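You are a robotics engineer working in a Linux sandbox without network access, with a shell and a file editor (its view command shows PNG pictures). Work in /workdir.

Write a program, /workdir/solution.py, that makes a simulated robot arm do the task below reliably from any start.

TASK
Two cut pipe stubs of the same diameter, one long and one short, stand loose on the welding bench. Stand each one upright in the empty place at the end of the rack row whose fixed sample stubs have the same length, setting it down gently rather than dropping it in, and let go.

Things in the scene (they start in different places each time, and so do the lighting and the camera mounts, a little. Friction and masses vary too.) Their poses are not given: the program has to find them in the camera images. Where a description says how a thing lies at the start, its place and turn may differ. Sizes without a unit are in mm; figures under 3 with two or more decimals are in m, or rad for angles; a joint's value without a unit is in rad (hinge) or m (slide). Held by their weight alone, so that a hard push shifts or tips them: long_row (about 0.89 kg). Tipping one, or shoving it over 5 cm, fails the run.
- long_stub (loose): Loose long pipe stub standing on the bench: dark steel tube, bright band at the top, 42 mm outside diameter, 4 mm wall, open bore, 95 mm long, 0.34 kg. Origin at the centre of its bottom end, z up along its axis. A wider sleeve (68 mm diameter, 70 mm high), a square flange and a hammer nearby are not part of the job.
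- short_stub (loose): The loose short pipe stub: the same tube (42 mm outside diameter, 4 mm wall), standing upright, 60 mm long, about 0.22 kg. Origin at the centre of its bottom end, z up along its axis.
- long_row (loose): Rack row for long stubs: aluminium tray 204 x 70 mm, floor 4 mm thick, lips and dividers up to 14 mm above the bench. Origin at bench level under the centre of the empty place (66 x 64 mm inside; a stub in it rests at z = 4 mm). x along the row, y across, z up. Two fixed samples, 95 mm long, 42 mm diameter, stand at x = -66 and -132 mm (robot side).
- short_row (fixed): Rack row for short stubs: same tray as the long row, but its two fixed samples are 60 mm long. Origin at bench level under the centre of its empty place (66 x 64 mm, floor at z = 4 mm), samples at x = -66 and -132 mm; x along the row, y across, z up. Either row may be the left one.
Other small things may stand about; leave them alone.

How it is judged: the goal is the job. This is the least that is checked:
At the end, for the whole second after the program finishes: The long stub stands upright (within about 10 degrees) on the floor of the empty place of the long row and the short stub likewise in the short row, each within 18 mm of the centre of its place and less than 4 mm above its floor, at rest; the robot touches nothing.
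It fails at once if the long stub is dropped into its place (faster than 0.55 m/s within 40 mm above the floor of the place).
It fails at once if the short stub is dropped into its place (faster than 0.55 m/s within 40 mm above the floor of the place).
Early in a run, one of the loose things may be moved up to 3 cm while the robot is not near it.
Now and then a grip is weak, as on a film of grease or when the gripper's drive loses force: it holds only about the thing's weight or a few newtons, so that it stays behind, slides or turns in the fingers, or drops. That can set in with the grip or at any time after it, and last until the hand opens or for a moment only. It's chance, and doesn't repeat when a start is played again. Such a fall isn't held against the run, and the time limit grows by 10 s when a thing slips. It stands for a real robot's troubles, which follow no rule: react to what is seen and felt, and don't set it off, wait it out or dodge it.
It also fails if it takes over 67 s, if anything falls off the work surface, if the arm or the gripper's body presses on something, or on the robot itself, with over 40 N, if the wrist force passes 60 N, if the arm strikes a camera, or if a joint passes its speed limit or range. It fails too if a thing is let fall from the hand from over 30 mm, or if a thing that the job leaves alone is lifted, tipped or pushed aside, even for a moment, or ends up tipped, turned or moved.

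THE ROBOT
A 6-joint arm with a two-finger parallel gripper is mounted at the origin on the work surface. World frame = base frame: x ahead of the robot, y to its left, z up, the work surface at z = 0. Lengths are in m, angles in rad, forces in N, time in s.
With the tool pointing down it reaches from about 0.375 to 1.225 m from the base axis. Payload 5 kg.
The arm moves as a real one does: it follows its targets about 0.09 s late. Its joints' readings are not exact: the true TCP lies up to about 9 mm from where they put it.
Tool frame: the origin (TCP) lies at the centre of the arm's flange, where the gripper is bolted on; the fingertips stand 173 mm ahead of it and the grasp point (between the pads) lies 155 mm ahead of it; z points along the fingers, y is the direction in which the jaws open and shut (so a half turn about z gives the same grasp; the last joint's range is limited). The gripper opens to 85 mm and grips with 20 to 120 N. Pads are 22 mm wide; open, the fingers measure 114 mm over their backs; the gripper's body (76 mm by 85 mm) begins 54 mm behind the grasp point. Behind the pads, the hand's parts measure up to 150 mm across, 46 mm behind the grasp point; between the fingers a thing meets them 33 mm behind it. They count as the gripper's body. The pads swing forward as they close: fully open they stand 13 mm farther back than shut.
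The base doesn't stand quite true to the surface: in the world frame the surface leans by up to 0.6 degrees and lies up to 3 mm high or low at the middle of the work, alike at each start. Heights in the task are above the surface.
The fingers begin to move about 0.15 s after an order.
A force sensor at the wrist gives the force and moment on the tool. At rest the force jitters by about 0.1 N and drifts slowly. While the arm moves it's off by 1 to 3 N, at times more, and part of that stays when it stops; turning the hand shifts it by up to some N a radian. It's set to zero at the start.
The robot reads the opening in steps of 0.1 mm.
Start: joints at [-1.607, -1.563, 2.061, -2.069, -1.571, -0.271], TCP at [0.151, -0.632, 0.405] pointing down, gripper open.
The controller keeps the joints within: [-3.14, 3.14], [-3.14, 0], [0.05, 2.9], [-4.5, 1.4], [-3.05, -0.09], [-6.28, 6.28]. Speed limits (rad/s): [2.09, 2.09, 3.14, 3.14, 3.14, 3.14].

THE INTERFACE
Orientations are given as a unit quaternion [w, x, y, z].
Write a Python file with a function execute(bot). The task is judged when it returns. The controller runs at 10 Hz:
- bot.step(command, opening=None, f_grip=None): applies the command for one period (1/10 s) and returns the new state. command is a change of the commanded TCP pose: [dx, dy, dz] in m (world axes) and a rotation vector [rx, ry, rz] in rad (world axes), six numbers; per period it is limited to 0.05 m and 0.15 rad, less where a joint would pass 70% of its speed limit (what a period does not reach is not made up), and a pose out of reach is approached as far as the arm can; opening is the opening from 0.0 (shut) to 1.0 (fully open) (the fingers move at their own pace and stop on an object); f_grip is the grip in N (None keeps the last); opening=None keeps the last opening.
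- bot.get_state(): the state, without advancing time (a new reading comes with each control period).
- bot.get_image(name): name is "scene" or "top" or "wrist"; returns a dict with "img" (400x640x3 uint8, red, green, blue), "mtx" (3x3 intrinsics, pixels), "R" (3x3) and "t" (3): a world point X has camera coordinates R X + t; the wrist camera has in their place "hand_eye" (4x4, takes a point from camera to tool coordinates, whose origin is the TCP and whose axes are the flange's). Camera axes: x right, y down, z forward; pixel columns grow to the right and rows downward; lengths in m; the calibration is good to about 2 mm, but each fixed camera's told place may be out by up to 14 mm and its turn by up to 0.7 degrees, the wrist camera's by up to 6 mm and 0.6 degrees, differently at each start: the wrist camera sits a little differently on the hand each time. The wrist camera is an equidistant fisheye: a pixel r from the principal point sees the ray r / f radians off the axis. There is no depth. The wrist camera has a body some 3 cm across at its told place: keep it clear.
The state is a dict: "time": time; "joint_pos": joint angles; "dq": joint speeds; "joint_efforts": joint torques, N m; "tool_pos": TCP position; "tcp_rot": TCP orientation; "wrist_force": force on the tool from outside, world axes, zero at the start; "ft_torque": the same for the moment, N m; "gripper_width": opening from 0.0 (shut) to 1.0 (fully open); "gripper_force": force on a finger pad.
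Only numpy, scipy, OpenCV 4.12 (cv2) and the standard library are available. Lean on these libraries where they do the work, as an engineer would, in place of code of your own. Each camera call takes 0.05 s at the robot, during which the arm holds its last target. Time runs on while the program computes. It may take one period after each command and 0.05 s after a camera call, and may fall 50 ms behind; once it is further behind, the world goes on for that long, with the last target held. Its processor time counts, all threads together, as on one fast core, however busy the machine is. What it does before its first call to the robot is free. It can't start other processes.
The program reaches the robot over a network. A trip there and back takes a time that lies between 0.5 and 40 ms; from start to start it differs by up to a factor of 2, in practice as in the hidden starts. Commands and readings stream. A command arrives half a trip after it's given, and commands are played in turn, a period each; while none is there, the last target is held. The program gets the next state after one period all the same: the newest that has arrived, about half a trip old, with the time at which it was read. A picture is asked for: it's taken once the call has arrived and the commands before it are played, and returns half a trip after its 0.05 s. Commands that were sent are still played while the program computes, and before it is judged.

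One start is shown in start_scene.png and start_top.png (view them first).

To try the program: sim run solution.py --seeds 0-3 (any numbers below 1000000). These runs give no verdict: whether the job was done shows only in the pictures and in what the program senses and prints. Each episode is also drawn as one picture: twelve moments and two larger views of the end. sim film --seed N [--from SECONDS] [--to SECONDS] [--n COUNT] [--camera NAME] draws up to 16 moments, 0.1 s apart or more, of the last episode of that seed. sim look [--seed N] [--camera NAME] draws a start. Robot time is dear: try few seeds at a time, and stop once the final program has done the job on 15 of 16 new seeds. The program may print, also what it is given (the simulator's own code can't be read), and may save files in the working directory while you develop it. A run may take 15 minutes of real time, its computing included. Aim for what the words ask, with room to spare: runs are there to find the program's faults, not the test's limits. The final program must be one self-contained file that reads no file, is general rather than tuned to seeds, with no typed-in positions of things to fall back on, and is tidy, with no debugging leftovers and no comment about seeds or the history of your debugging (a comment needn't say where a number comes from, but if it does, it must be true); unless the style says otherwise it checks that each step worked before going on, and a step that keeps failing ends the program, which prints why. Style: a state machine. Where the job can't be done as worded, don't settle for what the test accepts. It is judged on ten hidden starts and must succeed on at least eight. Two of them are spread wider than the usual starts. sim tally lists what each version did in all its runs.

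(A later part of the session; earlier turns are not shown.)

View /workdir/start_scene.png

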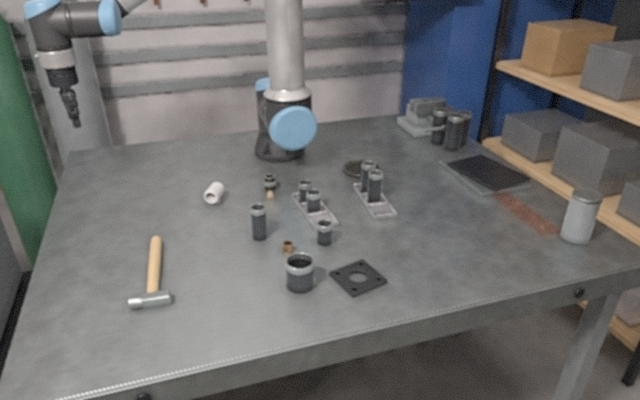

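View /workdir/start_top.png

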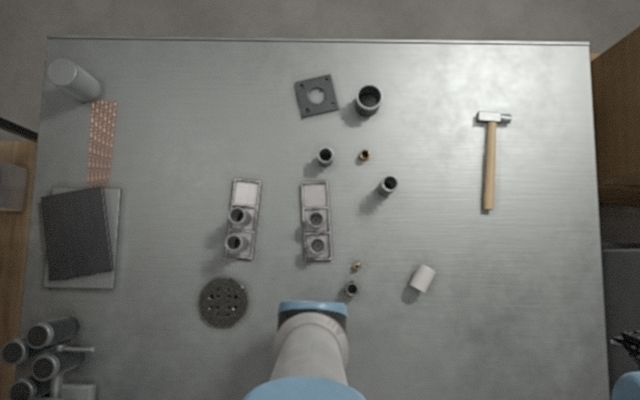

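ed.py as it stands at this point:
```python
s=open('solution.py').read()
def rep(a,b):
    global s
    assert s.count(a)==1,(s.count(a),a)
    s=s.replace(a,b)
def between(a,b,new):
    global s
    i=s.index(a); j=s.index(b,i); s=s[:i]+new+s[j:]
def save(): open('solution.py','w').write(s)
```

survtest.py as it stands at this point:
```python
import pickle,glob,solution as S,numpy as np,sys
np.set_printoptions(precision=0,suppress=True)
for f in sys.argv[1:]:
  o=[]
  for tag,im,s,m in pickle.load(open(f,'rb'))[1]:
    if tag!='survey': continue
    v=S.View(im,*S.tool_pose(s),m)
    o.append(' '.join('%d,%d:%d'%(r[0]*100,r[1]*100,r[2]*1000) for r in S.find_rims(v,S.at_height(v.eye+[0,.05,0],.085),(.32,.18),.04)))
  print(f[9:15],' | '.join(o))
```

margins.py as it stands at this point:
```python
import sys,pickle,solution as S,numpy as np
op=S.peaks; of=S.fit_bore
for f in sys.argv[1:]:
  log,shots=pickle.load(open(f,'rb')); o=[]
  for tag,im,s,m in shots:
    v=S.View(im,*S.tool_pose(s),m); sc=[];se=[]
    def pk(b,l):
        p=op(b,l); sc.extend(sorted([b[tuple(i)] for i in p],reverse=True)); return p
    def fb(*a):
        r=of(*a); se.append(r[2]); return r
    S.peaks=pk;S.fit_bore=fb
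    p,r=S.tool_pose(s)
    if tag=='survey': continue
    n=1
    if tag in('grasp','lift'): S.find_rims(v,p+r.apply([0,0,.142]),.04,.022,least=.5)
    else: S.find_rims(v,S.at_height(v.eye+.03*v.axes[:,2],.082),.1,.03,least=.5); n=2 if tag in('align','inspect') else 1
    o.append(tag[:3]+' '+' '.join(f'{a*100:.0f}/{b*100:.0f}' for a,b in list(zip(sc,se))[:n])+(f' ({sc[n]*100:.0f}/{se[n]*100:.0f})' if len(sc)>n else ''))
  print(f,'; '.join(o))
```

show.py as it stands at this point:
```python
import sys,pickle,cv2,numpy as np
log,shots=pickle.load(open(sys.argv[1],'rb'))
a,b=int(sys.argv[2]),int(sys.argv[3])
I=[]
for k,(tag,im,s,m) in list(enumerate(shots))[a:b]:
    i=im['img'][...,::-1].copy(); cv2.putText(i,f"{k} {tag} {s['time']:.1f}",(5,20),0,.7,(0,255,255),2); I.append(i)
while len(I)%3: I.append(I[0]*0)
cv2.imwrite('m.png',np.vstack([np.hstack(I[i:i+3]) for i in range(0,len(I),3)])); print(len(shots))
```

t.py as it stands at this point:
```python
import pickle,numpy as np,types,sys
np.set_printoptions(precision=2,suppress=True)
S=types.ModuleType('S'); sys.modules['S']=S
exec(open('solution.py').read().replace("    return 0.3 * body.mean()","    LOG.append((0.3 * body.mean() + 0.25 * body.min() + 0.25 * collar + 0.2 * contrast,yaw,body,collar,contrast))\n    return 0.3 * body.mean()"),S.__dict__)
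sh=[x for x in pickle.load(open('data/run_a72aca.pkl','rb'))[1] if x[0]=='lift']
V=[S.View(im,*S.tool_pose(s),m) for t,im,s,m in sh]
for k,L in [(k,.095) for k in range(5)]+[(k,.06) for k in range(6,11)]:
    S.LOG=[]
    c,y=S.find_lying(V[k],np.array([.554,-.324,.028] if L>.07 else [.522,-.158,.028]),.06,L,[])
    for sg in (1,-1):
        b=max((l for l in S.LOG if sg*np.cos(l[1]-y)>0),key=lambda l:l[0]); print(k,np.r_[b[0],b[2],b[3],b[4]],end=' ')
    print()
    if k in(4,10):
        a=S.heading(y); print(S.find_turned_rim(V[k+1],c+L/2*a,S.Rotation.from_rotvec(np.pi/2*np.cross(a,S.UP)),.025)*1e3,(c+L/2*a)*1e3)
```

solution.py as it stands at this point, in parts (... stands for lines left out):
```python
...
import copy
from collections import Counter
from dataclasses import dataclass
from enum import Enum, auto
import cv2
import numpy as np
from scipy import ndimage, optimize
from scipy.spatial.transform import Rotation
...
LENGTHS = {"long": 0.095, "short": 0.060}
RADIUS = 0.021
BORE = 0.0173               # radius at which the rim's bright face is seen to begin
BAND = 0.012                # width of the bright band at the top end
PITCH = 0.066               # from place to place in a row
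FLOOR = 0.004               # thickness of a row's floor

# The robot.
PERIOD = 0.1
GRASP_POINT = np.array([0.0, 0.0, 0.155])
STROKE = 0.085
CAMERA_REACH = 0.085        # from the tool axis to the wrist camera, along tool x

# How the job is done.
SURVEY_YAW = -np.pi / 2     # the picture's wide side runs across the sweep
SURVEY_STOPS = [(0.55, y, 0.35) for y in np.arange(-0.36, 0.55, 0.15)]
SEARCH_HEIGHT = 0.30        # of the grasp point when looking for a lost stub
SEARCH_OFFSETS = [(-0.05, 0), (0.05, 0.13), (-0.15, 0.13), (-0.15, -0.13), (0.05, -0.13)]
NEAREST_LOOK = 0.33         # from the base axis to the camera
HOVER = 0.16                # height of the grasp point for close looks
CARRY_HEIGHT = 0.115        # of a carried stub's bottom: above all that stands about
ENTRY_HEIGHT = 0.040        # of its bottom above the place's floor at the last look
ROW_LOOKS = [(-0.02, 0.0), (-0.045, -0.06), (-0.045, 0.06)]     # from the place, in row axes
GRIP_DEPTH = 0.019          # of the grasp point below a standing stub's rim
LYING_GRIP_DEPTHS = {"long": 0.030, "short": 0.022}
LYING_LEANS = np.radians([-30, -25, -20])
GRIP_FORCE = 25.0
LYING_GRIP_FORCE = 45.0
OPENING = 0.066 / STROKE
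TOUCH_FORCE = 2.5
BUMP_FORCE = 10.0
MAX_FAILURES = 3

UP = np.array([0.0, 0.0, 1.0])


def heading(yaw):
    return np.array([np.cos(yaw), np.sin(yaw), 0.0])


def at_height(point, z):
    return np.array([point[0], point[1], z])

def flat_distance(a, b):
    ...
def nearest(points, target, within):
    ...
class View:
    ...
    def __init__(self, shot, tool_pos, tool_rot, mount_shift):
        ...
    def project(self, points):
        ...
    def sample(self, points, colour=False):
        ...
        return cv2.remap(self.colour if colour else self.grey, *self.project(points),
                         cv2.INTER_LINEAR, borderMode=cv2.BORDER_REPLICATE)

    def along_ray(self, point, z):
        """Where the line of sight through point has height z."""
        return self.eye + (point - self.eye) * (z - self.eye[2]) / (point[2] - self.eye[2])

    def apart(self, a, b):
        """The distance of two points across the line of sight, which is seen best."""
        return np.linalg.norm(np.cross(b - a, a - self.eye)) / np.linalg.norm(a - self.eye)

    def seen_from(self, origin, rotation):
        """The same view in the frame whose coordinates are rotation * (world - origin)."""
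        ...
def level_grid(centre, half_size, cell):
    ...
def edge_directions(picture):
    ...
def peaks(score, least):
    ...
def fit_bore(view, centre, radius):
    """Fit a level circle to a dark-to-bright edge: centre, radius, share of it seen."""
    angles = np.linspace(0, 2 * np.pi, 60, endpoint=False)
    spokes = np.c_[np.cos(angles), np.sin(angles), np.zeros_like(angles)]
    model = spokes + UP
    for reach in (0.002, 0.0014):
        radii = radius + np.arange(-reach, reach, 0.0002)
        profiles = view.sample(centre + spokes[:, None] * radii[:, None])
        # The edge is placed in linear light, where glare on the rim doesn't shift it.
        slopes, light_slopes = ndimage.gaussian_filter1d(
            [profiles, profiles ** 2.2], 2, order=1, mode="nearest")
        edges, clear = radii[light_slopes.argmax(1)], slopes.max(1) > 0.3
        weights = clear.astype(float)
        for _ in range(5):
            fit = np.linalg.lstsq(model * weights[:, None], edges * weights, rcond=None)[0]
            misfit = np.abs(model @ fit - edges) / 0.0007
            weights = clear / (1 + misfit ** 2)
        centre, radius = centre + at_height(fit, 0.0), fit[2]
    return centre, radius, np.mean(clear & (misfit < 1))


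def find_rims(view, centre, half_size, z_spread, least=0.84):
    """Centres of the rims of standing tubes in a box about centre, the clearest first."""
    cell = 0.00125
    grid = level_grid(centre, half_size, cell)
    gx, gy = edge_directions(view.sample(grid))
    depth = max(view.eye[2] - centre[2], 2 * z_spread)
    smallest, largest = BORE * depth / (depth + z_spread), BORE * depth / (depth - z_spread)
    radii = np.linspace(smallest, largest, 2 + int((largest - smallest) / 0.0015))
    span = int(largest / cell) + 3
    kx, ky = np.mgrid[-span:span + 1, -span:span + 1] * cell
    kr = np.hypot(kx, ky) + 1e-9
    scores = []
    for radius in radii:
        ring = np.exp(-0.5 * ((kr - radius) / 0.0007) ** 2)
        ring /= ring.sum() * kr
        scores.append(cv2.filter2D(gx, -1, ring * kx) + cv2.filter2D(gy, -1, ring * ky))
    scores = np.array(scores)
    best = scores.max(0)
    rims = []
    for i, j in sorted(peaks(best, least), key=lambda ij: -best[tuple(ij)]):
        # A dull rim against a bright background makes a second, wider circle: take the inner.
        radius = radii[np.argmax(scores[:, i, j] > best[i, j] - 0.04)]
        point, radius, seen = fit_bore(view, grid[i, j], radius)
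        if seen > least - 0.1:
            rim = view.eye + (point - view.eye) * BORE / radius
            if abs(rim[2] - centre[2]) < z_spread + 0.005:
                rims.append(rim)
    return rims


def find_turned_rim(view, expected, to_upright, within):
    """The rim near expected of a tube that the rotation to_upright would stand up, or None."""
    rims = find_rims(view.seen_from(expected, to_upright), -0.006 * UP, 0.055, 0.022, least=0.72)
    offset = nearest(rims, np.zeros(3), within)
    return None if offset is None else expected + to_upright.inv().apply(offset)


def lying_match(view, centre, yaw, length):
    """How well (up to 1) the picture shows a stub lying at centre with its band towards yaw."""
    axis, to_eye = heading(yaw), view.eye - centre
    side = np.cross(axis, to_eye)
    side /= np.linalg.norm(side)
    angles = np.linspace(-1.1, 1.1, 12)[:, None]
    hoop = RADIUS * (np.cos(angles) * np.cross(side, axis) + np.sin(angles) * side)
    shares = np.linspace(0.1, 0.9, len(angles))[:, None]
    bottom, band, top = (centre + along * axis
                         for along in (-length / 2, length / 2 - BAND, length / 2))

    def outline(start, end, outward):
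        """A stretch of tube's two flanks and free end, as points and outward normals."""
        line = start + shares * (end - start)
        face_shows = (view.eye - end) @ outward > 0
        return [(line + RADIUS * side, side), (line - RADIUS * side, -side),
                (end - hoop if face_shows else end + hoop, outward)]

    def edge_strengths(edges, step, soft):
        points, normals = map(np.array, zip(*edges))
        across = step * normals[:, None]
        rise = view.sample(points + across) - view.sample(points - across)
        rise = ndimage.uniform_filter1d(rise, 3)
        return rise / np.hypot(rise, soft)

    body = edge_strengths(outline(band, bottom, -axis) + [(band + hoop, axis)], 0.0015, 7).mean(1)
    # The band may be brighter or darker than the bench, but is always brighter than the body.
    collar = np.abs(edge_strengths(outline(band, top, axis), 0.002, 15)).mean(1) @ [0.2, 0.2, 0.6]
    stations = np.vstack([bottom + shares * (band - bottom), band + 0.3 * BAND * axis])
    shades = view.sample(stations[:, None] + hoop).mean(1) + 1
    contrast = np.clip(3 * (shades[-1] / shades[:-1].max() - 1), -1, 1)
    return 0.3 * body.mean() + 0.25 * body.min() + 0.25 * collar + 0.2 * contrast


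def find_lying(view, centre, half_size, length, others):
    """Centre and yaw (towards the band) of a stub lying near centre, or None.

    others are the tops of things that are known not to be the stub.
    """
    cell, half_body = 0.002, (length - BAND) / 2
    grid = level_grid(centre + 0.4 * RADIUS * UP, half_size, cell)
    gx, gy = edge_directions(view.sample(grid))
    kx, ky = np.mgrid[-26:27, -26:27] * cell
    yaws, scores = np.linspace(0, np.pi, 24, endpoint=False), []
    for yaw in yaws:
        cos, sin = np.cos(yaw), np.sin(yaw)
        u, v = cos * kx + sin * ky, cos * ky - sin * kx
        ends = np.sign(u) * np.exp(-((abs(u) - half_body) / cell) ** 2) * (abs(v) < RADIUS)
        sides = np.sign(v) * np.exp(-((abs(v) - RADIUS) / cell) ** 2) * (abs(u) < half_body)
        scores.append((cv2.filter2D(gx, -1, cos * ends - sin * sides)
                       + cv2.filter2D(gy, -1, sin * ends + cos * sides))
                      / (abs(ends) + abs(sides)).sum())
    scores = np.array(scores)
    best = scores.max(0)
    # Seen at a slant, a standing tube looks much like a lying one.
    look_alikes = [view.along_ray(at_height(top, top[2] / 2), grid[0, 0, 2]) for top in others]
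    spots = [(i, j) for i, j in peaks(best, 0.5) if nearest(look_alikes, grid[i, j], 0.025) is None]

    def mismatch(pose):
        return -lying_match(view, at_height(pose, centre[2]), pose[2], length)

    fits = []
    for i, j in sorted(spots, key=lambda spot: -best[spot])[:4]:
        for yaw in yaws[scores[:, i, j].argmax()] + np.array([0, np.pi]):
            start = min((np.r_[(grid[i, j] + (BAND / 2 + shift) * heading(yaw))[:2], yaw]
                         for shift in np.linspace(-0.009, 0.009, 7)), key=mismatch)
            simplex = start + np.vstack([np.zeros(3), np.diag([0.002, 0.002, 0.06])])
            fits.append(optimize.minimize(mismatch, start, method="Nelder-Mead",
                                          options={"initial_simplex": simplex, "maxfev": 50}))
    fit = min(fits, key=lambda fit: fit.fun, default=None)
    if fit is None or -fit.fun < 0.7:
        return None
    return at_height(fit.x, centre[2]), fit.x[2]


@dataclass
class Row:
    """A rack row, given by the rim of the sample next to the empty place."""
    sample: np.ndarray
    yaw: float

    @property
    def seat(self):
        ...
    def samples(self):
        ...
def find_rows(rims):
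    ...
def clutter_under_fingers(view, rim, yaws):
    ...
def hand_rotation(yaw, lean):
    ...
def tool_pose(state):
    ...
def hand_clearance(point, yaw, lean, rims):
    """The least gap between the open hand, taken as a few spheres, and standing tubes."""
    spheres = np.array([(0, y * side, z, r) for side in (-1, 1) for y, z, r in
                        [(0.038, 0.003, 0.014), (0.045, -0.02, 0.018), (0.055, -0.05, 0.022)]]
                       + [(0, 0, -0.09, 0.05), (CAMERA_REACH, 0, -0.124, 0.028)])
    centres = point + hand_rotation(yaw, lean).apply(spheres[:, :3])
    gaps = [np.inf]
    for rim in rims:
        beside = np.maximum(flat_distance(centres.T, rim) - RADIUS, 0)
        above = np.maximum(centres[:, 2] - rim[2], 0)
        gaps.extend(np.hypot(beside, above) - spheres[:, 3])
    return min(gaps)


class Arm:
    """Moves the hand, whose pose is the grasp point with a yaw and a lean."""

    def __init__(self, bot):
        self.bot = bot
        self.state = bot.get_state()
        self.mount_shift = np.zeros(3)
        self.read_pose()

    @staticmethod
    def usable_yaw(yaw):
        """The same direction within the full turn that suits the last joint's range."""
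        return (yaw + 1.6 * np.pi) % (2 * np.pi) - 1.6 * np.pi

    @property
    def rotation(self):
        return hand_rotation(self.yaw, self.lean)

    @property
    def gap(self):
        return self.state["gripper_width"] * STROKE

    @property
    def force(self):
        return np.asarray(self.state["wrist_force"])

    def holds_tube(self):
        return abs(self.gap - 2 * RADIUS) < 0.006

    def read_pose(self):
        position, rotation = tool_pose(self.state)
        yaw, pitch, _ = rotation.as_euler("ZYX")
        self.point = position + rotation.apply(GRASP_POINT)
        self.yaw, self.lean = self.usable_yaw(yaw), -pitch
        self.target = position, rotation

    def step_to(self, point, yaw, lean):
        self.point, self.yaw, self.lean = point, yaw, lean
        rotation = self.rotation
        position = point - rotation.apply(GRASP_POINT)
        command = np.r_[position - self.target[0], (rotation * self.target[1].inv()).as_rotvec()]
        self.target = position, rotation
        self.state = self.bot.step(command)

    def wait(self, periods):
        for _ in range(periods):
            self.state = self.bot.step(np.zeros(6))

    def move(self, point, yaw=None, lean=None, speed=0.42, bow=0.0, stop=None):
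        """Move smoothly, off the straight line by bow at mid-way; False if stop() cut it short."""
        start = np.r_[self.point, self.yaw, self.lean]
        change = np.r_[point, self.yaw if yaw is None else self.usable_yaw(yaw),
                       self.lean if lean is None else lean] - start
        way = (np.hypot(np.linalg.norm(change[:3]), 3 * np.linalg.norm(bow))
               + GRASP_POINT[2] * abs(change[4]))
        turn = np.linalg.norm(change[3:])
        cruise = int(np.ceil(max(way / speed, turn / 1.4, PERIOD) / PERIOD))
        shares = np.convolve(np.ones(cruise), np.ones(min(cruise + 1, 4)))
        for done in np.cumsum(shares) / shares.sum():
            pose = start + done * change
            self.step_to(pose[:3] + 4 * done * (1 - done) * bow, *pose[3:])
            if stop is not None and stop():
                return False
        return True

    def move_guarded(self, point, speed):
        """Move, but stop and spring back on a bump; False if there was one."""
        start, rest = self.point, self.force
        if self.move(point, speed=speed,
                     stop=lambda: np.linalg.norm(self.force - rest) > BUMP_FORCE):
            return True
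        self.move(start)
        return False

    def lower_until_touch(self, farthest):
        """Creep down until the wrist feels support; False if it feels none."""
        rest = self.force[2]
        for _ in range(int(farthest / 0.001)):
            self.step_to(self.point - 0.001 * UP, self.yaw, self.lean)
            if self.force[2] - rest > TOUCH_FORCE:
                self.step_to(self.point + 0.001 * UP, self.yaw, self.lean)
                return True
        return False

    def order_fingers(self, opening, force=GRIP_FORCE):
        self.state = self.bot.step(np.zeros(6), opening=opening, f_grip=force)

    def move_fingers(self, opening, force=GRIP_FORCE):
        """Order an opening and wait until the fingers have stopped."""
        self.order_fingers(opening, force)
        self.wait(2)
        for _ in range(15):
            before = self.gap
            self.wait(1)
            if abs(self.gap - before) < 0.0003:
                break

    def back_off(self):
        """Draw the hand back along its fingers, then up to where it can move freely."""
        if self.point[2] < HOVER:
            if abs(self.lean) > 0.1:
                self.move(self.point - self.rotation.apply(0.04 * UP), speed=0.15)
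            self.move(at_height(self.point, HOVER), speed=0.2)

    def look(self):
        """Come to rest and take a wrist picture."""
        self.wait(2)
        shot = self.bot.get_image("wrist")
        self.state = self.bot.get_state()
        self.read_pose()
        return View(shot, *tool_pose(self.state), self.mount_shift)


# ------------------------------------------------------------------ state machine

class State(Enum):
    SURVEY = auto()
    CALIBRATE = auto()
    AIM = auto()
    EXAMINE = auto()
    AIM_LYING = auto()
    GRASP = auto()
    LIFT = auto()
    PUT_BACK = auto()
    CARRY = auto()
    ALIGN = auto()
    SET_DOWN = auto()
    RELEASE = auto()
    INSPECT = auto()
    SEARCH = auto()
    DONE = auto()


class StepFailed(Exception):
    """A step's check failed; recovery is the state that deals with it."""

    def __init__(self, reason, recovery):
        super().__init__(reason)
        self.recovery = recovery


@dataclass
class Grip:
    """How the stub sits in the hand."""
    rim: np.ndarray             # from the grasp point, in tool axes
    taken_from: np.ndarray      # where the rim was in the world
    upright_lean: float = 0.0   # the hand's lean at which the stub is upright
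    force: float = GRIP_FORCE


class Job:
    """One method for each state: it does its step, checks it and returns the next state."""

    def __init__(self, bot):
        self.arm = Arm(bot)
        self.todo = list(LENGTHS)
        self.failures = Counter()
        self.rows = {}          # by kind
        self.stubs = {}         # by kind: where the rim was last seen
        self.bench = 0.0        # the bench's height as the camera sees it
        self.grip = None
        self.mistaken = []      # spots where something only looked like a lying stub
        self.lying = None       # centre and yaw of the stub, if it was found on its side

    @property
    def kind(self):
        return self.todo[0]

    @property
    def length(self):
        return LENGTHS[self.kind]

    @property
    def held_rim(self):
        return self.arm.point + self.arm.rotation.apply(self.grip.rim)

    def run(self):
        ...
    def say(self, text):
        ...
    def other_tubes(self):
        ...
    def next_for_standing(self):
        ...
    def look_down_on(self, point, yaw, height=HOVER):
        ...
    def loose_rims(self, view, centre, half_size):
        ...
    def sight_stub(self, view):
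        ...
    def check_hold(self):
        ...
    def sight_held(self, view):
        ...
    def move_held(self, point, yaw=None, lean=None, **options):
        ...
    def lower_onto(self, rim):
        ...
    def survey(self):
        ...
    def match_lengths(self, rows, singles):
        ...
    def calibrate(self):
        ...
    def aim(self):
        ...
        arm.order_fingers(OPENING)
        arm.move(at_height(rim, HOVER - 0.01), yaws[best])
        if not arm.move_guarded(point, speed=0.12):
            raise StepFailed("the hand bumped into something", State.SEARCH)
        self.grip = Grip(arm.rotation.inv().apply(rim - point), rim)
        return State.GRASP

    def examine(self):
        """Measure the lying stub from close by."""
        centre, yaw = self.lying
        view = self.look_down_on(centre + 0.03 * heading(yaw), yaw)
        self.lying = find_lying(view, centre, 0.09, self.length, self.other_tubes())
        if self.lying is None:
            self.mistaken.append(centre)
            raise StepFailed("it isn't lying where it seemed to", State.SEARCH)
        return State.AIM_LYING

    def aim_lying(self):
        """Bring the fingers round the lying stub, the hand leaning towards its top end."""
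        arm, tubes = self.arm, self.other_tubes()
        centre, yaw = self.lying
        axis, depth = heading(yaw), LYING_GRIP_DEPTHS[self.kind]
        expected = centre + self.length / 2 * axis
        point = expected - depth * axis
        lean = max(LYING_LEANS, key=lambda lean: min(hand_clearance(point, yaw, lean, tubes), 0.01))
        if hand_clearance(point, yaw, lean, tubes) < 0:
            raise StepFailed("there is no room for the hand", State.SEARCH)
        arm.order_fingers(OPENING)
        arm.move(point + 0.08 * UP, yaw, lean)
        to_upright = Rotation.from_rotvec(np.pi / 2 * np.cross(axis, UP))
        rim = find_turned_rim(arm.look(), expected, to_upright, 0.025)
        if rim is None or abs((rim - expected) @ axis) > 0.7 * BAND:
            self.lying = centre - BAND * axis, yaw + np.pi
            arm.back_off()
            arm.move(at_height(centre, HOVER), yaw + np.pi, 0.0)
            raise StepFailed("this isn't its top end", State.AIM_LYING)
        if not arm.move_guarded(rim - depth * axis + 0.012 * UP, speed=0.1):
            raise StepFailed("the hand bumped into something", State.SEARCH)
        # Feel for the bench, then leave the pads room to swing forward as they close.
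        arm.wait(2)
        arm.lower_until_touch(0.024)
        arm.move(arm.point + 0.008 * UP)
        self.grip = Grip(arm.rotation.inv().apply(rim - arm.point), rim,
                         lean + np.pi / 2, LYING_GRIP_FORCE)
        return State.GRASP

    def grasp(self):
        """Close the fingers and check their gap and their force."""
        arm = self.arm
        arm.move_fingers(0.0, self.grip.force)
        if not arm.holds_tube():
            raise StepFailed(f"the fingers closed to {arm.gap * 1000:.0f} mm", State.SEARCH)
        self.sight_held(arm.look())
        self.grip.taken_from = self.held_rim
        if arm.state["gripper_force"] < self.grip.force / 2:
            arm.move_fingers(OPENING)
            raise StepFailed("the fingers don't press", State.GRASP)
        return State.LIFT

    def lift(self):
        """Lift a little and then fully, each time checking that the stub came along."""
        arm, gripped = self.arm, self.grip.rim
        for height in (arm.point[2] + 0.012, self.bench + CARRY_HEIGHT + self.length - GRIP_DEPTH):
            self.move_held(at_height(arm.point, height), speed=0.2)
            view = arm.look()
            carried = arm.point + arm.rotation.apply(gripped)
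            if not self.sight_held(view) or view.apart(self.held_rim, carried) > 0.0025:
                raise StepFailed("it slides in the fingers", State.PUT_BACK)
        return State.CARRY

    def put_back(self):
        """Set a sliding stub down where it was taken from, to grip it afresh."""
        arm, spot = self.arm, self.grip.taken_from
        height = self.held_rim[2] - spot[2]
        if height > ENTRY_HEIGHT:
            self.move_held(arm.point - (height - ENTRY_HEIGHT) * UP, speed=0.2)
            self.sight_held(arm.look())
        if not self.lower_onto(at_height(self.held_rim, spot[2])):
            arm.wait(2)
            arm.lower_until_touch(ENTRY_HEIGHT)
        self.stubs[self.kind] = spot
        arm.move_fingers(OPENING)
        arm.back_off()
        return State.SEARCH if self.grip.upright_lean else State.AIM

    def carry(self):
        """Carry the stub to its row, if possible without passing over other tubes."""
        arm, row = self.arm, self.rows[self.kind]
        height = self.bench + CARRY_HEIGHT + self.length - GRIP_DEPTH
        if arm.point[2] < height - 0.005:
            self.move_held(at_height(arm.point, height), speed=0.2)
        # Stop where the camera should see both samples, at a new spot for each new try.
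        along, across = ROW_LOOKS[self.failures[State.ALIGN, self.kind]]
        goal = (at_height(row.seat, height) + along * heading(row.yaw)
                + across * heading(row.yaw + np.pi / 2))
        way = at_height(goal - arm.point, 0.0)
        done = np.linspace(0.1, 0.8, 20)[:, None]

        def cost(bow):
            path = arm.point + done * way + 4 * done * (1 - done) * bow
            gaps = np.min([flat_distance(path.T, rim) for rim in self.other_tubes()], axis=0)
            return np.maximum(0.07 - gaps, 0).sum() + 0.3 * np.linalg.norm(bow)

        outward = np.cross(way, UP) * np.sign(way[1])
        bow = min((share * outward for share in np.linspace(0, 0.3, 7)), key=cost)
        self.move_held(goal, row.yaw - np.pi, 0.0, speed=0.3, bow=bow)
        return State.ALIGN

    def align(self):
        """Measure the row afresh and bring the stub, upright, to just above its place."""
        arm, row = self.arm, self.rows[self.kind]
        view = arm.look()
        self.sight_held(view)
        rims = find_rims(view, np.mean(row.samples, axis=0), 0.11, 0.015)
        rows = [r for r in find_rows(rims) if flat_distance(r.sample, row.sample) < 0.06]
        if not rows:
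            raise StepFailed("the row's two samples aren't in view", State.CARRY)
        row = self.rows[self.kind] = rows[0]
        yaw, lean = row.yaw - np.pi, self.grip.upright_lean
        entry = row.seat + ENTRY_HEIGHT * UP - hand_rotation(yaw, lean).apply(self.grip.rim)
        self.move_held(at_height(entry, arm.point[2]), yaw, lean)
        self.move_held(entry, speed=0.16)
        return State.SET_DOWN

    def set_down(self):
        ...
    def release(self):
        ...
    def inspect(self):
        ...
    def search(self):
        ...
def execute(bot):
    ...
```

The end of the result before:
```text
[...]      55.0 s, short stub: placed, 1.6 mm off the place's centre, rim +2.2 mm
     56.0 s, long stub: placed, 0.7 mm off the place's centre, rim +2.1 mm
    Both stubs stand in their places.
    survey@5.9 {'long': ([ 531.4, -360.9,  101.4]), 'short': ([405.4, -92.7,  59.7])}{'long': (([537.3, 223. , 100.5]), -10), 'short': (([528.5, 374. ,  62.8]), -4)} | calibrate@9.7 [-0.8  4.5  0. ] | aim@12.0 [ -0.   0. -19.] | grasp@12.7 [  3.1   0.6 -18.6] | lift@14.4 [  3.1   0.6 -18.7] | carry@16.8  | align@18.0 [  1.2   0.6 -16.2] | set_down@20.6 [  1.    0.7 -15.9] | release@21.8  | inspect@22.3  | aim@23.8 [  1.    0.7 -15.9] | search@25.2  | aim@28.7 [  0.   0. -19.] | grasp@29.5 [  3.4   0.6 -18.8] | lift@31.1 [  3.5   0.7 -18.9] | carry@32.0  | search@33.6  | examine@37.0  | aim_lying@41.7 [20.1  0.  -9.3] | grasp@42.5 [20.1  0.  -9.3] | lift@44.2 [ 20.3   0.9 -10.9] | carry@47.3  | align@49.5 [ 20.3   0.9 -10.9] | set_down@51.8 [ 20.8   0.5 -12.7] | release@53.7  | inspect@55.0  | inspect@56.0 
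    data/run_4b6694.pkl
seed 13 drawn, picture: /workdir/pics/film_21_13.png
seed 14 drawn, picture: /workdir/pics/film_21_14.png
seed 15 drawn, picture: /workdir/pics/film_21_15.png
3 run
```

```bash
cd /workdir; python3 - <<'E'
from ed import *
between("    for reach in (0.002, 0.0014):","        weights = clear.astype",'''    offsets = np.linspace(-0.004, 0.004, 41)
    for reach in (0.0025, 0.002, 0.0015):
        profiles = view.sample(centre + spokes[:, None] * (radius + offsets)[:, None])
        # The edge is placed in linear light, where glare on the rim shifts it least.
        slopes, light_slopes = ndimage.gaussian_filter1d(
            [profiles, profiles ** 2.2], 2, order=1, mode="nearest")
        crests = (light_slopes == ndimage.maximum_filter1d(light_slopes, 7)) & (slopes > 0.3)
        merits = crests * slopes * np.exp(-(offsets / reach) ** 2)
        edges, clear = radius + offsets[merits.argmax(1)], crests.any(1)
''')
rep('''        radius = radii[np.argmax(scores[:, i, j] > best[i, j] - 0.04)]
        point, radius, seen = fit_bore(view, grid[i, j], radius)
        if seen > least - 0.1:
''','''        own = scores[:, i, j]
        radius = radii[np.argmax((own > least) & (own == ndimage.maximum_filter1d(own, 3)))]
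        point, radius, seen = fit_bore(view, grid[i, j], radius)
        if seen > least:
''')
save()
E
python3 survtest.py data/run_*; python3 margins.py data/run_{2495ef,e04fd9,b22bca,4b6694,0aa40d}.pkl; python3 show.py data/run_b22bca.pkl 7 16
```

View /workdir/m.png

```text
09ec08 39,-24:94 | 39,-25:97 47,-15:58 | 47,-15:61 59,5:96 52,6:96 | 53,5:96 59,5:95 | 53,25:56 60,24:57
0aa40d 47,-33:99 | 42,-18:62 46,-31:101 | 42,-18:62 | 41,10:63 48,10:64 | 40,31:97 47,31:98 48,10:68 42,10:66
214537 46,-29:62 | 46,-29:62 | 60,0:100 | 44,13:98 51,12:102 61,1:101 | 45,31:61 52,31:64 51,12:102 44,13:100
24695b 56,-26:63 | 66,-17:100 56,-26:65 | 66,-17:101 | 58,18:63 51,19:61 | 52,19:69 58,18:69 | 45,37:104 52,36:102
2495ef 59,-35:64 | 44,-15:95 59,-35:63 | 45,-15:98 | 51,16:60 57,17:62 | 58,17:68 51,16:63 55,36:99 | 55,36:101 48,36:100
280f71 65,-26:99 43,-36:60 | 43,-36:65 65,-26:101 |  | 42,15:60 35,16:60 | 38,31:97 45,31:100 42,15:61 35,16:60
331523 54,-37:60 | 54,-37:62 | 57,-3:94 | 47,17:54 40,18:54 57,-3:96 | 42,31:88 36,32:88 40,17:60 47,17:61
4b6694 53,-36:101 | 50,-13:61 | 50,-13:62 |  | 53,22:102 47,23:98 52,37:63 46,37:58
5c543c 58,-34:62 | 58,-34:64 | 53,-7:96 | 53,-7:101 | 34,22:100 41,23:99 | 34,22:101 41,22:99 45,39:58 38,39:57
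9d677a 59,-35:64 | 44,-15:96 59,-35:64 | 45,-15:98 | 51,16:60 57,17:62 | 58,17:67 51,16:63 55,36:100 | 55,36:102 48,36:100
a72aca 57,-30:103 | 52,-15:63 57,-30:104 | 52,-15:66 | 36,19:96 43,19:102 | 36,19:97 43,18:101 46,38:61
b22bca 64,-22:59 | 64,-22:63 | 64,-22:65 50,-3:93 44,8:54 | 51,8:62 50,-3:96 45,8:59 | 51,8:64 45,8:61 43,26:96 50,27:97
cbe4b8 59,-35:64 | 44,-15:96 59,-35:63 | 45,-15:97 | 51,16:60 57,17:62 | 58,17:67 51,16:63 55,36:100 | 55,36:102 48,36:100
cdab91 54,-37:60 | 54,-37:62 | 57,-3:94 | 47,17:53 40,18:55 57,-3:95 | 42,31:88 36,32:88 40,17:60 47,17:61
d3ccd2 54,-37:60 | 54,-37:62 | 57,-3:94 | 47,17:54 40,18:54 57,-3:96 | 42,31:88 36,32:88 40,17:60 47,17:61
e04fd9 48,-33:96 | 49,-34:95 68,-13:57 | 68,-13:59 | 48,14:97 54,13:98 | 44,29:58 48,14:99 54,13:99 51,30:58
data/run_2495ef.pkl cal 96/93 (88/78); cal 94/88 (63/57); aim 96/88 (63/58); gra 96/100 (62/48); lif 96/100 (61/48); lif 96/100 (57/27); ali 97/100 94/58 (67/47); ali 96/93 77/57 (68/48); ali 96/98 67/40 (61/65)
data/run_e04fd9.pkl cal 94/95 (57/48); cal 91/98; aim 95/95; gra 92/90 (60/52); lif 93/90 (62/65); lif 92/98 (51/47); ali 97/100 97/90 (65/43); set 94/97 (70/60); ins 95/100 94/90 (62/43); aim 98/95 (65/48); gra 94/93 (52/58); lif 94/90 (59/63); lif 93/87 (63/50); ali 97/93 95/100 (65/38); set 94/88 (68/37); ins 98/100 97/97 (71/53)
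data/run_b22bca.pkl cal 96/97 (63/62); cal 95/92 (69/38); aim 95/92 (76/28); gra 93/93; lif 93/93; lif 92/92; sea 97/100 (59/27); exa 68/70 (67/100); aim 67/70 (60/55); aim 92/93 (79/65); aim 67/72 (60/50)
data/run_4b6694.pkl cal 98/100 (75/60); cal 97/100 (63/45); aim 97/100 (59/28); gra 96/100 (61/38); lif 97/100 (59/35); lif 96/100 (62/52); ali 98/98 97/100 (60/38); set 96/98 (76/65); ins 98/97 97/97 (67/45); aim 94/100 (82/58); sea 87/53 (81/65); aim 96/100 (81/72); gra 96/100 (68/55); lif 96/100 (71/62); lif 96/100; sea 62/25 (59/27); exa 71/53 (67/47); aim 69/60 (60/52); gra 62/55 (56/32); lif 61/50 (56/30); lif 58/53; ali 96/100 95/100 (57/52); set 93/97 (56/37); ins 97/100 94/100 (71/45); ins 97/97 97/97 (67/47)
data/run_0aa40d.pkl cal 96/93 (79/62); cal 95/92 (60/55); aim 98/93 (61/42); gra 96/95 (62/55); lif 96/95 (62/48); lif 96/97 (63/48); ali 98/100 97/100 (62/45); set 96/97 (66/48); ins 98/90 97/100 (62/58); aim 96/98 (81/68); gra 90/97 (54/38); lif 91/98 (56/45); lif 90/98 (55/52); ali 97/98 96/100 (68/55); set 93/98 (72/93); ins 96/100 96/95 (65/52)
16
```

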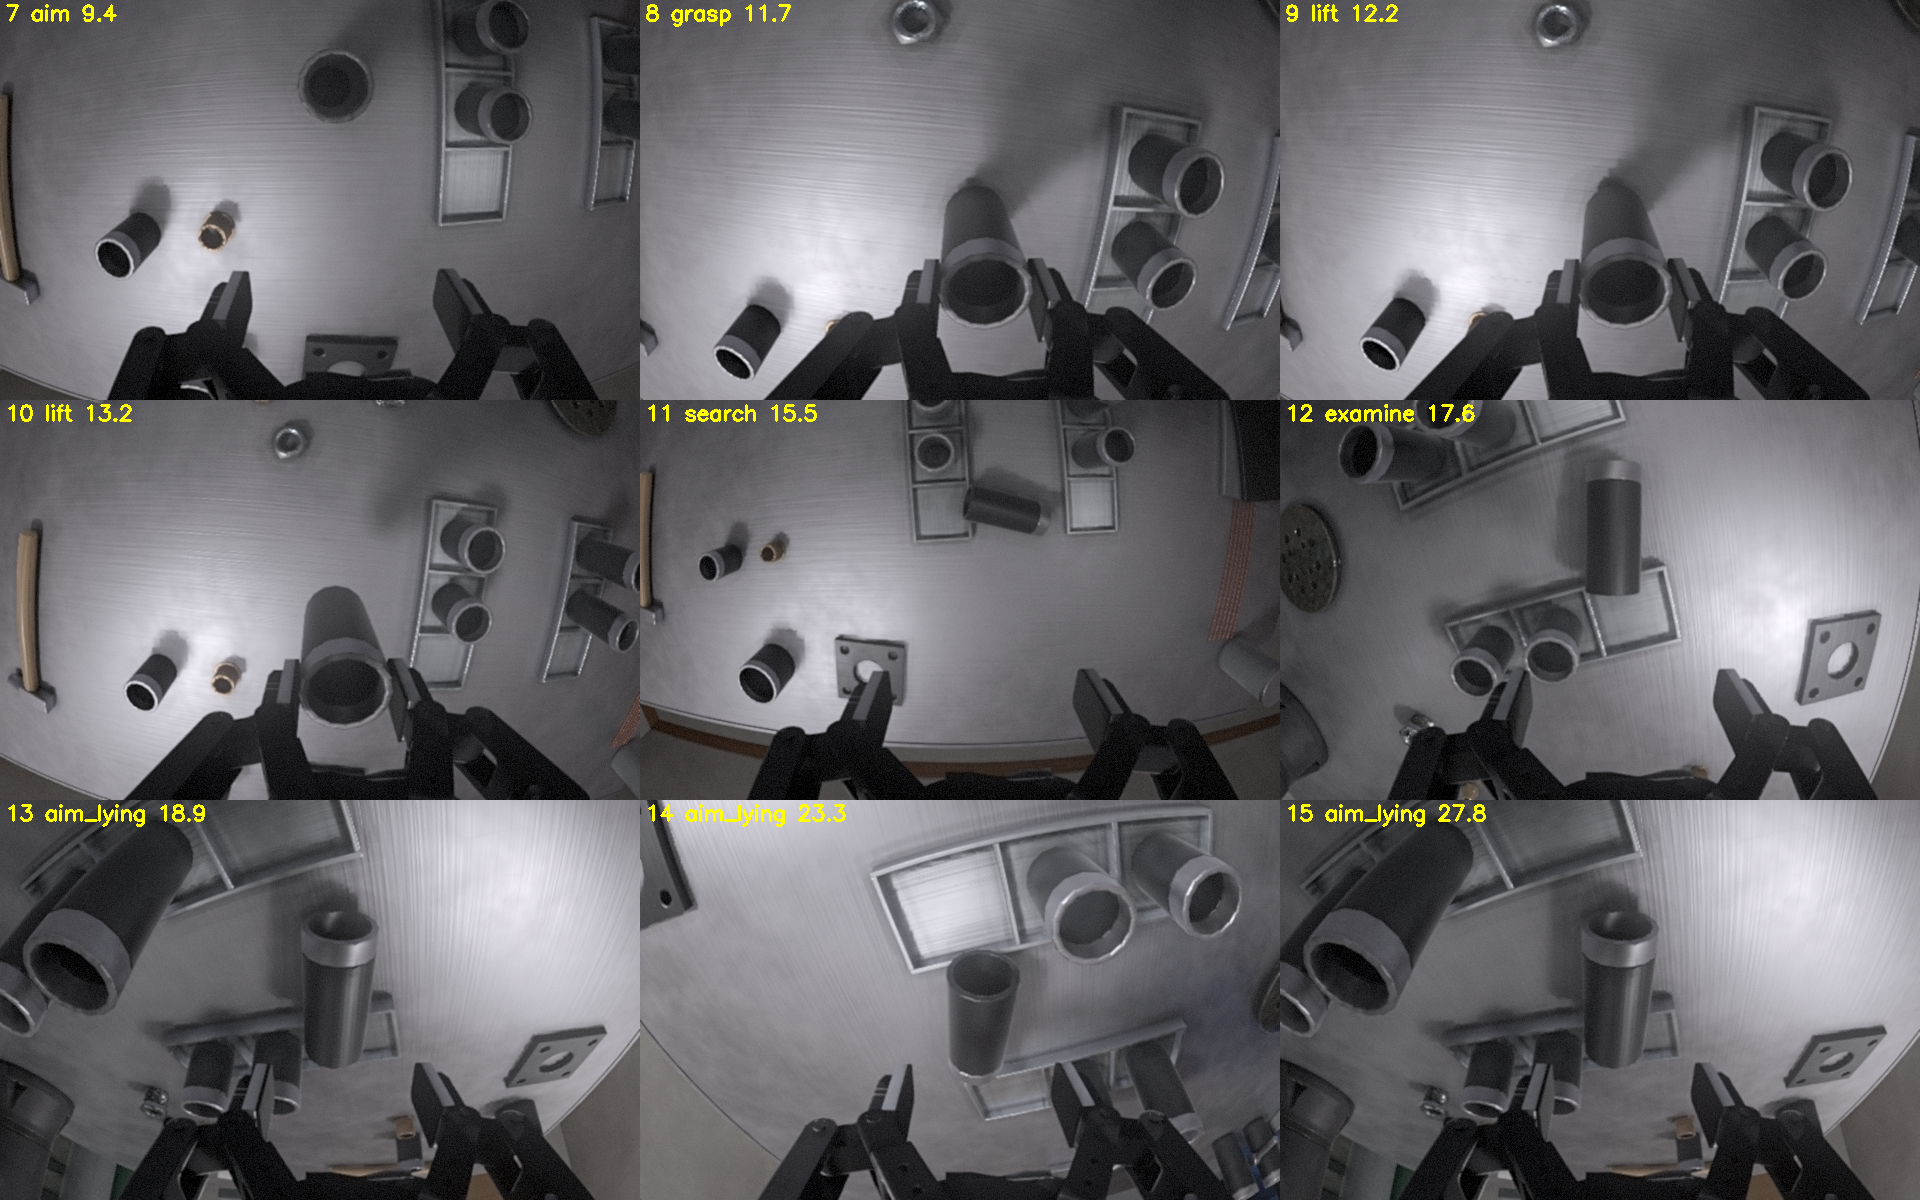

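```bash
cd /workdir; python3 - <<'E'
from ed import *
rep('''def heading(yaw):
    return np.array([np.cos(yaw), np.sin(yaw), 0.0])''','''def heading(yaw, rise=0.0):
    return np.array([np.cos(yaw) * np.cos(rise), np.sin(yaw) * np.cos(rise), np.sin(rise)])''')
rep('''def lying_match(view, centre, yaw, length):
    """How well (up to 1) the picture shows a stub lying at centre with its band towards yaw."""
    axis, to_eye = heading(yaw), view.eye - centre
    side = np.cross(axis, to_eye)
''','''def lying_match(view, centre, axis, length):
    """How well (up to 1) the picture shows a stub lying at centre with its band towards axis."""
    side = np.cross(axis, view.eye - centre)
''')
between("    def mismatch(pose):","@dataclass\nclass Row",'''    def match(pose):
        return lying_match(view, at_height(pose, centre[2]), heading(pose[2]), length)

    fits = []
    for i, j in sorted(spots, key=lambda spot: -best[spot])[:4]:
        for yaw in yaws[scores[:, i, j].argmax()] + np.array([0, np.pi]):
            starts = [np.r_[(grid[i, j] + (BAND / 2 + shift) * heading(yaw))[:2], yaw]
                      for shift in np.linspace(-0.009, 0.009, 7)]
            fits.append(maximise(match, starts, [0.002, 0.002, 0.06], 50))
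    score, pose = max(fits, key=lambda fit: fit[0], default=(0.0, None))
    return (at_height(pose, centre[2]), pose[2]) if score > 0.68 else None


def refine_lying(views, centre, yaw, length):
    """Centre, yaw and rise of a lying stub, which may be propped on something, from two views."""
    def match(pose):
        return sum(lying_match(view, pose[:3], heading(*pose[3:]), length) for view in views)

    starts = [np.r_[views[0].along_ray(centre, centre[2] + up), yaw, rise]
              for up in np.arange(-0.009, 0.022, 0.003) for rise in np.linspace(-0.24, 0.24, 9)]
    _, pose = maximise(match, starts, [0.002, 0.002, 0.002, 0.04, 0.04], 150)
    return pose[:3], pose[3], pose[4]


''')
rep('''def find_lying(''','''def maximise(score, starts, steps, tries):
    """Climb from the best of the starts; the score and the place reached."""
    start = max(starts, key=score)
    simplex = np.vstack([start, start + np.diag(steps)])
    fit = optimize.minimize(lambda pose: -score(pose), start, method="Nelder-Mead",
                            options={"initial_simplex": simplex, "maxfev": tries})
    return -fit.fun, fit.x


def find_lying(''')
save()
E
cat > t.py <<'E'
import pickle,numpy as np,solution as S,time,cv2
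np.set_printoptions(precision=1,suppress=True)
def views(f): return [(t,S.View(im,*S.tool_pose(s),m),s) for t,im,s,m in pickle.load(open(f'data/run_{f}.pkl','rb'))[1]]
for f,L,b in (('b22bca',.095,.003),('9d677a',.095,.005),('24695b',.06,.007),('4b6694',.06,.007)):
    V=views(f); k=[t for t,_,_ in V].index('examine'); v=V[k][1]
    c,y=S.find_lying(v,S.at_height(v.eye+.06*v.axes[:,2],b+.021),.09,L,[])
    for name,c0,y0,w in [('true',c,y,V[k+1][1]),('flip',c-S.BAND*S.heading(y),y+np.pi,V[k+1][1])]+([('true/from bottom',c,y,V[k+2][1]),('flip/from bottom',c-S.BAND*S.heading(y),y+np.pi,V[k+2][1])] if f=='b22bca' else []):
        t=time.process_time(); C,Y,R=S.refine_lying([v,w],c0,y0,L)
        print(f,name,C*1e3,np.degrees([Y,R]),[round(float(S.lying_match(u,C,S.heading(Y,R),L)),2) for u in (v,w)],round(time.process_time()-t,2))
v=views('2495ef')[12][1]
g=S.level_grid([.49,.369,.104],.03,.0001); im=v.sample(g)
c,r,seen=S.fit_bore(v,np.array([.49,.369,.104]),.0173); print(c*1e3,r,seen)
cv2.imwrite('m.png',np.clip(im*1.6,0,255).astype(np.uint8))
E
OPENBLAS_NUM_THREADS=1 python3 t.py
```

View /workdir/m.png

```text
b22bca true [582.4 153.6  27.1] [257.3   6.3] [0.84, 0.37] 0.27
b22bca flip [584.  164.7  32.5] [437.3  -6.9] [0.84, 0.83] 0.23
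b22bca true/from bottom [581.4 152.2  22.2] [258.7 -10.8] [0.85, 0.78] 0.22
b22bca flip/from bottom [583.6 165.4  29.8] [437.9  -6.8] [0.84, 0.84] 0.25
9d677a true [623.2 -49.2  28.8] [44.9  0.3] [0.85, 0.74] 0.22
9d677a flip [614.1 -57.2  29.3] [223.6  -0.9] [0.82, 0.6] 0.26
24695b true [516.4 -20.6  26.1] [140.7   2.8] [0.87, 0.81] 0.25
24695b flip [525.7 -28.7  24.9] [317.    2.3] [0.8, 0.71] 0.3
4b6694 true [719.   27.5  26.8] [30.7  1.9] [0.91, 0.7] 0.19
4b6694 flip [707.6  21.2  25.8] [209.9   4.5] [0.77, 0.47] 0.21
[490.  368.6 104. ] 0.017154194107696127 1.0
```

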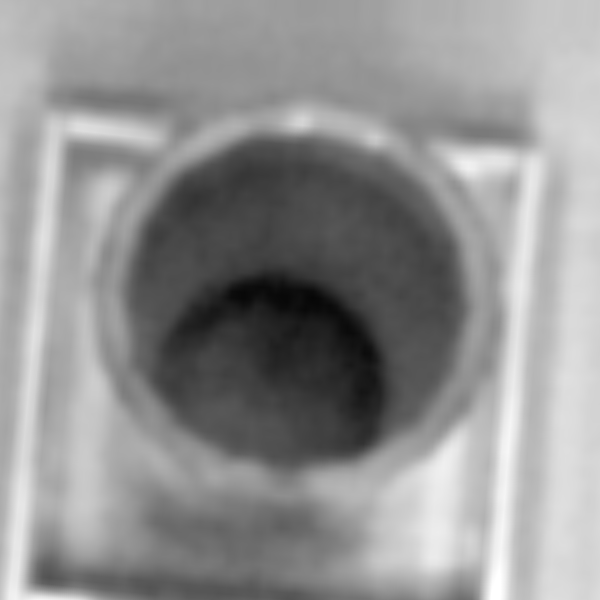

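```bash
cd /workdir; python3 - <<'E'
from ed import *
between("def refine_lying","@dataclass\nclass Row",'''def refine_lying(views, centre, yaw, length):
    """Centre, yaw and rise of a lying stub, from an overhead view followed by slanted ones.

    It may be propped on something, and may turn out to have its band at the other end.
    """
    def match(pose):
        return sum(lying_match(view, pose[:3], heading(*pose[3:]), length) for view in views)

    fits = []
    for middle, towards in ((centre, yaw), (centre - BAND * heading(yaw), yaw + np.pi)):
        starts = [np.r_[views[0].along_ray(middle, middle[2] + up), towards, rise]
                  for up in np.linspace(-0.008, 0.02, 8) for rise in np.linspace(-0.21, 0.21, 7)]
        fits.append(maximise(match, starts, [0.002, 0.002, 0.002, 0.04, 0.04], 120))
    _, pose = max(fits, key=lambda fit: fit[0])
    return pose[:3], pose[3], pose[4]


''')
between("    def examine(self):","        if not arm.move_guarded(rim - depth",'''    def examine(self):
        """Confirm and measure the lying stub from close overhead."""
        centre, yaw = self.lying
        view = self.look_down_on(centre + 0.03 * heading(yaw), yaw)
        self.lying = find_lying(view, centre, 0.09, self.length, self.other_tubes())
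        if self.lying is None:
            self.mistaken.append(centre)
            raise StepFailed("it isn't lying where it seemed to", State.SEARCH)
        self.lying_views = [view]
        return State.AIM_LYING

    def aim_lying(self):
        """Bring the fingers round the lying stub, the hand leaning towards its top end."""
        arm, tubes = self.arm, self.other_tubes()
        centre, yaw = self.lying
        depth = LYING_GRIP_DEPTHS[self.kind]
        point = centre + (self.length / 2 - depth) * heading(yaw)

        def room(lean):
            return min(hand_clearance(point - 0.008 * UP, yaw, lean, tubes), 0.01)

        lean = max(LYING_LEANS, key=room)
        arm.order_fingers(OPENING)
        arm.move(point + 0.09 * UP, yaw, lean)
        self.lying_views.append(arm.look())
        middle, towards, rise = refine_lying(self.lying_views, centre, yaw, self.length)
        if np.cos(towards - yaw) < 0:
            self.lying = centre - BAND * heading(yaw), towards
            arm.move(at_height(centre, HOVER), lean=0.0)
            arm.move(arm.point, towards)
            raise StepFailed("the band is at the other end", State.AIM_LYING)
        if room(lean) < 0:
            raise StepFailed("there is no room for the hand", State.SEARCH)
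        axis = heading(towards, rise)
        rim = middle + self.length / 2 * axis
        arm.move(at_height(rim - depth * axis, arm.point[2]), yaw + np.sin(towards - yaw))
''')
rep("lean + np.pi / 2, LYING_GRIP_FORCE","lean + np.pi / 2 - rise, LYING_GRIP_FORCE")
rep("        self.lying = None       # centre and yaw of the stub, if it was found on its side\n","        self.lying = None       # centre and yaw of the stub, if it was found on its side\n        self.lying_views = []   # the close pictures of it\n")
between("    @staticmethod\n    def usable_yaw","    @property\n    def rotation",'''    def usable_yaw(self, yaw):
        """The same direction, reached by the shortest turn that the last joint's range allows."""
        turned = yaw % (2 * np.pi) - 2 * np.pi * np.arange(3)
        allowed = turned[(turned > YAW_RANGE[0]) & (turned < YAW_RANGE[1])]
        return allowed[np.abs(allowed - self.yaw).argmin()]

''')
rep("        self.mount_shift = np.zeros(3)\n","        self.mount_shift = np.zeros(3)\n        self.yaw = 0.0\n")
rep("STROKE = 0.085\n","STROKE = 0.085\nYAW_RANGE = (-5.6, 1.6)     # keeps the last joint within its range all over the bench\n")
between("    def lift(self):","    def put_back",'''    def lift(self):
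        """Lift a little and then fully, each time checking that the stub came along."""
        arm, view = self.arm, self.arm.look()
        self.sight_held(view)
        self.grip.taken_from = self.held_rim
        gripped, patch = self.grip.rim, view.patch(self.held_rim)
        for height in (arm.point[2] + 0.012, self.carry_height):
            self.move_held(at_height(arm.point, height), speed=0.2)
            view = arm.look()
            expected = arm.point + arm.rotation.apply(gripped)
            in_place = self.sight_held(view) and view.apart(self.held_rim, expected) < 0.0025
            # In poor light the rim may not be found, although the picture of it is the same.
            likeness = cv2.matchTemplate(view.patch(expected), patch, cv2.TM_CCOEFF_NORMED).item()
            if not in_place and likeness < 0.85:
                raise StepFailed("it slides in the fingers", State.PUT_BACK)
        return State.CARRY

''')
rep('''        self.sight_held(arm.look())
        self.grip.taken_from = self.held_rim
        if arm.state''','''        if arm.state''')
rep('''    def apart(self''','''    def patch(self, point):
        """The piece of the picture round a point."""
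        return cv2.getRectSubPix(self.grey, (70, 90), tuple(map(float, self.project(point))))

    def apart(self''')
rep('''    @property
    def held_rim''','''    @property
    def carry_height(self):
        return self.bench + CARRY_HEIGHT + self.length - GRIP_DEPTH

    @property
    def held_rim''')
rep('''        arm, row = self.arm, self.rows[self.kind]
        height = self.bench + CARRY_HEIGHT + self.length - GRIP_DEPTH
''','''        arm, row, height = self.arm, self.rows[self.kind], self.carry_height
''')
save()
E
cat > t.py <<'E'
import pickle,numpy as np,solution as S,time,cv2,glob
np.set_printoptions(precision=1,suppress=True)
def views(f): return [(t,S.View(im,*S.tool_pose(s),m),s) for t,im,s,m in pickle.load(open(f'data/run_{f}.pkl','rb'))[1]]
v=views('2495ef')[12][1]
g=S.level_grid([.556,.364,.104],.03,.0001); im=v.sample(g)
for r0 in (.016,.0173,.0185,.02):
  c,r,seen=S.fit_bore(v,np.array([.556,.364,.104]),r0); print(c*1e3,r,seen)
print(S.find_rims(v,np.array([.52,.364,.102]),.11,.015))
cv2.imwrite('m.png',np.clip(im*1.3,0,255).astype(np.uint8))
for f in ('5c543c','9d677a','4b6694','331523','e04fd9','24695b'):
  o=[];prev=''
  for t,v,s in views(f):
    p,r=S.tool_pose(s)
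    if t=='grasp': h=np.array([.025,0,.143] if prev=='aim_lying' else [0,0,.136]); P=v.patch(p+r.apply(h)); o.append('|')
    if t=='lift': o.append('%.2f'%cv2.matchTemplate(v.patch(p+r.apply(h)),P,cv2.TM_CCOEFF_NORMED).item()); o.append('(%.2f)'%cv2.matchTemplate(v.patch(p+r.apply(h)+.005*S.UP),P,cv2.TM_CCOEFF_NORMED).item())
    prev=t
  print(f,*o)
E
OPENBLAS_NUM_THREADS=1 python3 t.py
```

View /workdir/m.png

```text
[557.4 363.  104. ] 0.018586584888650004 0.5833333333333334
[557.4 362.8 104. ] 0.01859052798085475 0.65
[557.5 363.1 104. ] 0.018550522447300793 0.6333333333333333
[555.4 363.3 104. ] 0.020613285252099805 0.75
[array([0.5, 0.4, 0.1])]
5c543c | 0.15 (-0.14) | 1.00 (0.45) 0.95 (0.31) | 1.00 (0.34) 0.94 (0.17)
9d677a | 1.00 (0.64) 1.00 (0.64) | 0.99 (0.37) 0.98 (0.44) | 1.00 (0.66) 0.79 (0.34)
4b6694 | 0.99 (0.76) 0.98 (0.74) | 1.00 (0.81) 1.00 (0.80) | 0.83 (0.30) 0.31 (0.16)
331523 | | 1.00 (0.16) 0.98 (0.28) | 1.00 (0.31) 0.99 (0.32)
e04fd9 | 0.93 (0.37) 0.91 (0.48) | 1.00 (0.24) 0.98 (0.30)
24695b | 0.81 (0.28) 0.93 (0.67) | 0.96 (0.65) 0.96 (0.64) | 0.81 (0.41) 0.96 (0.55)
```

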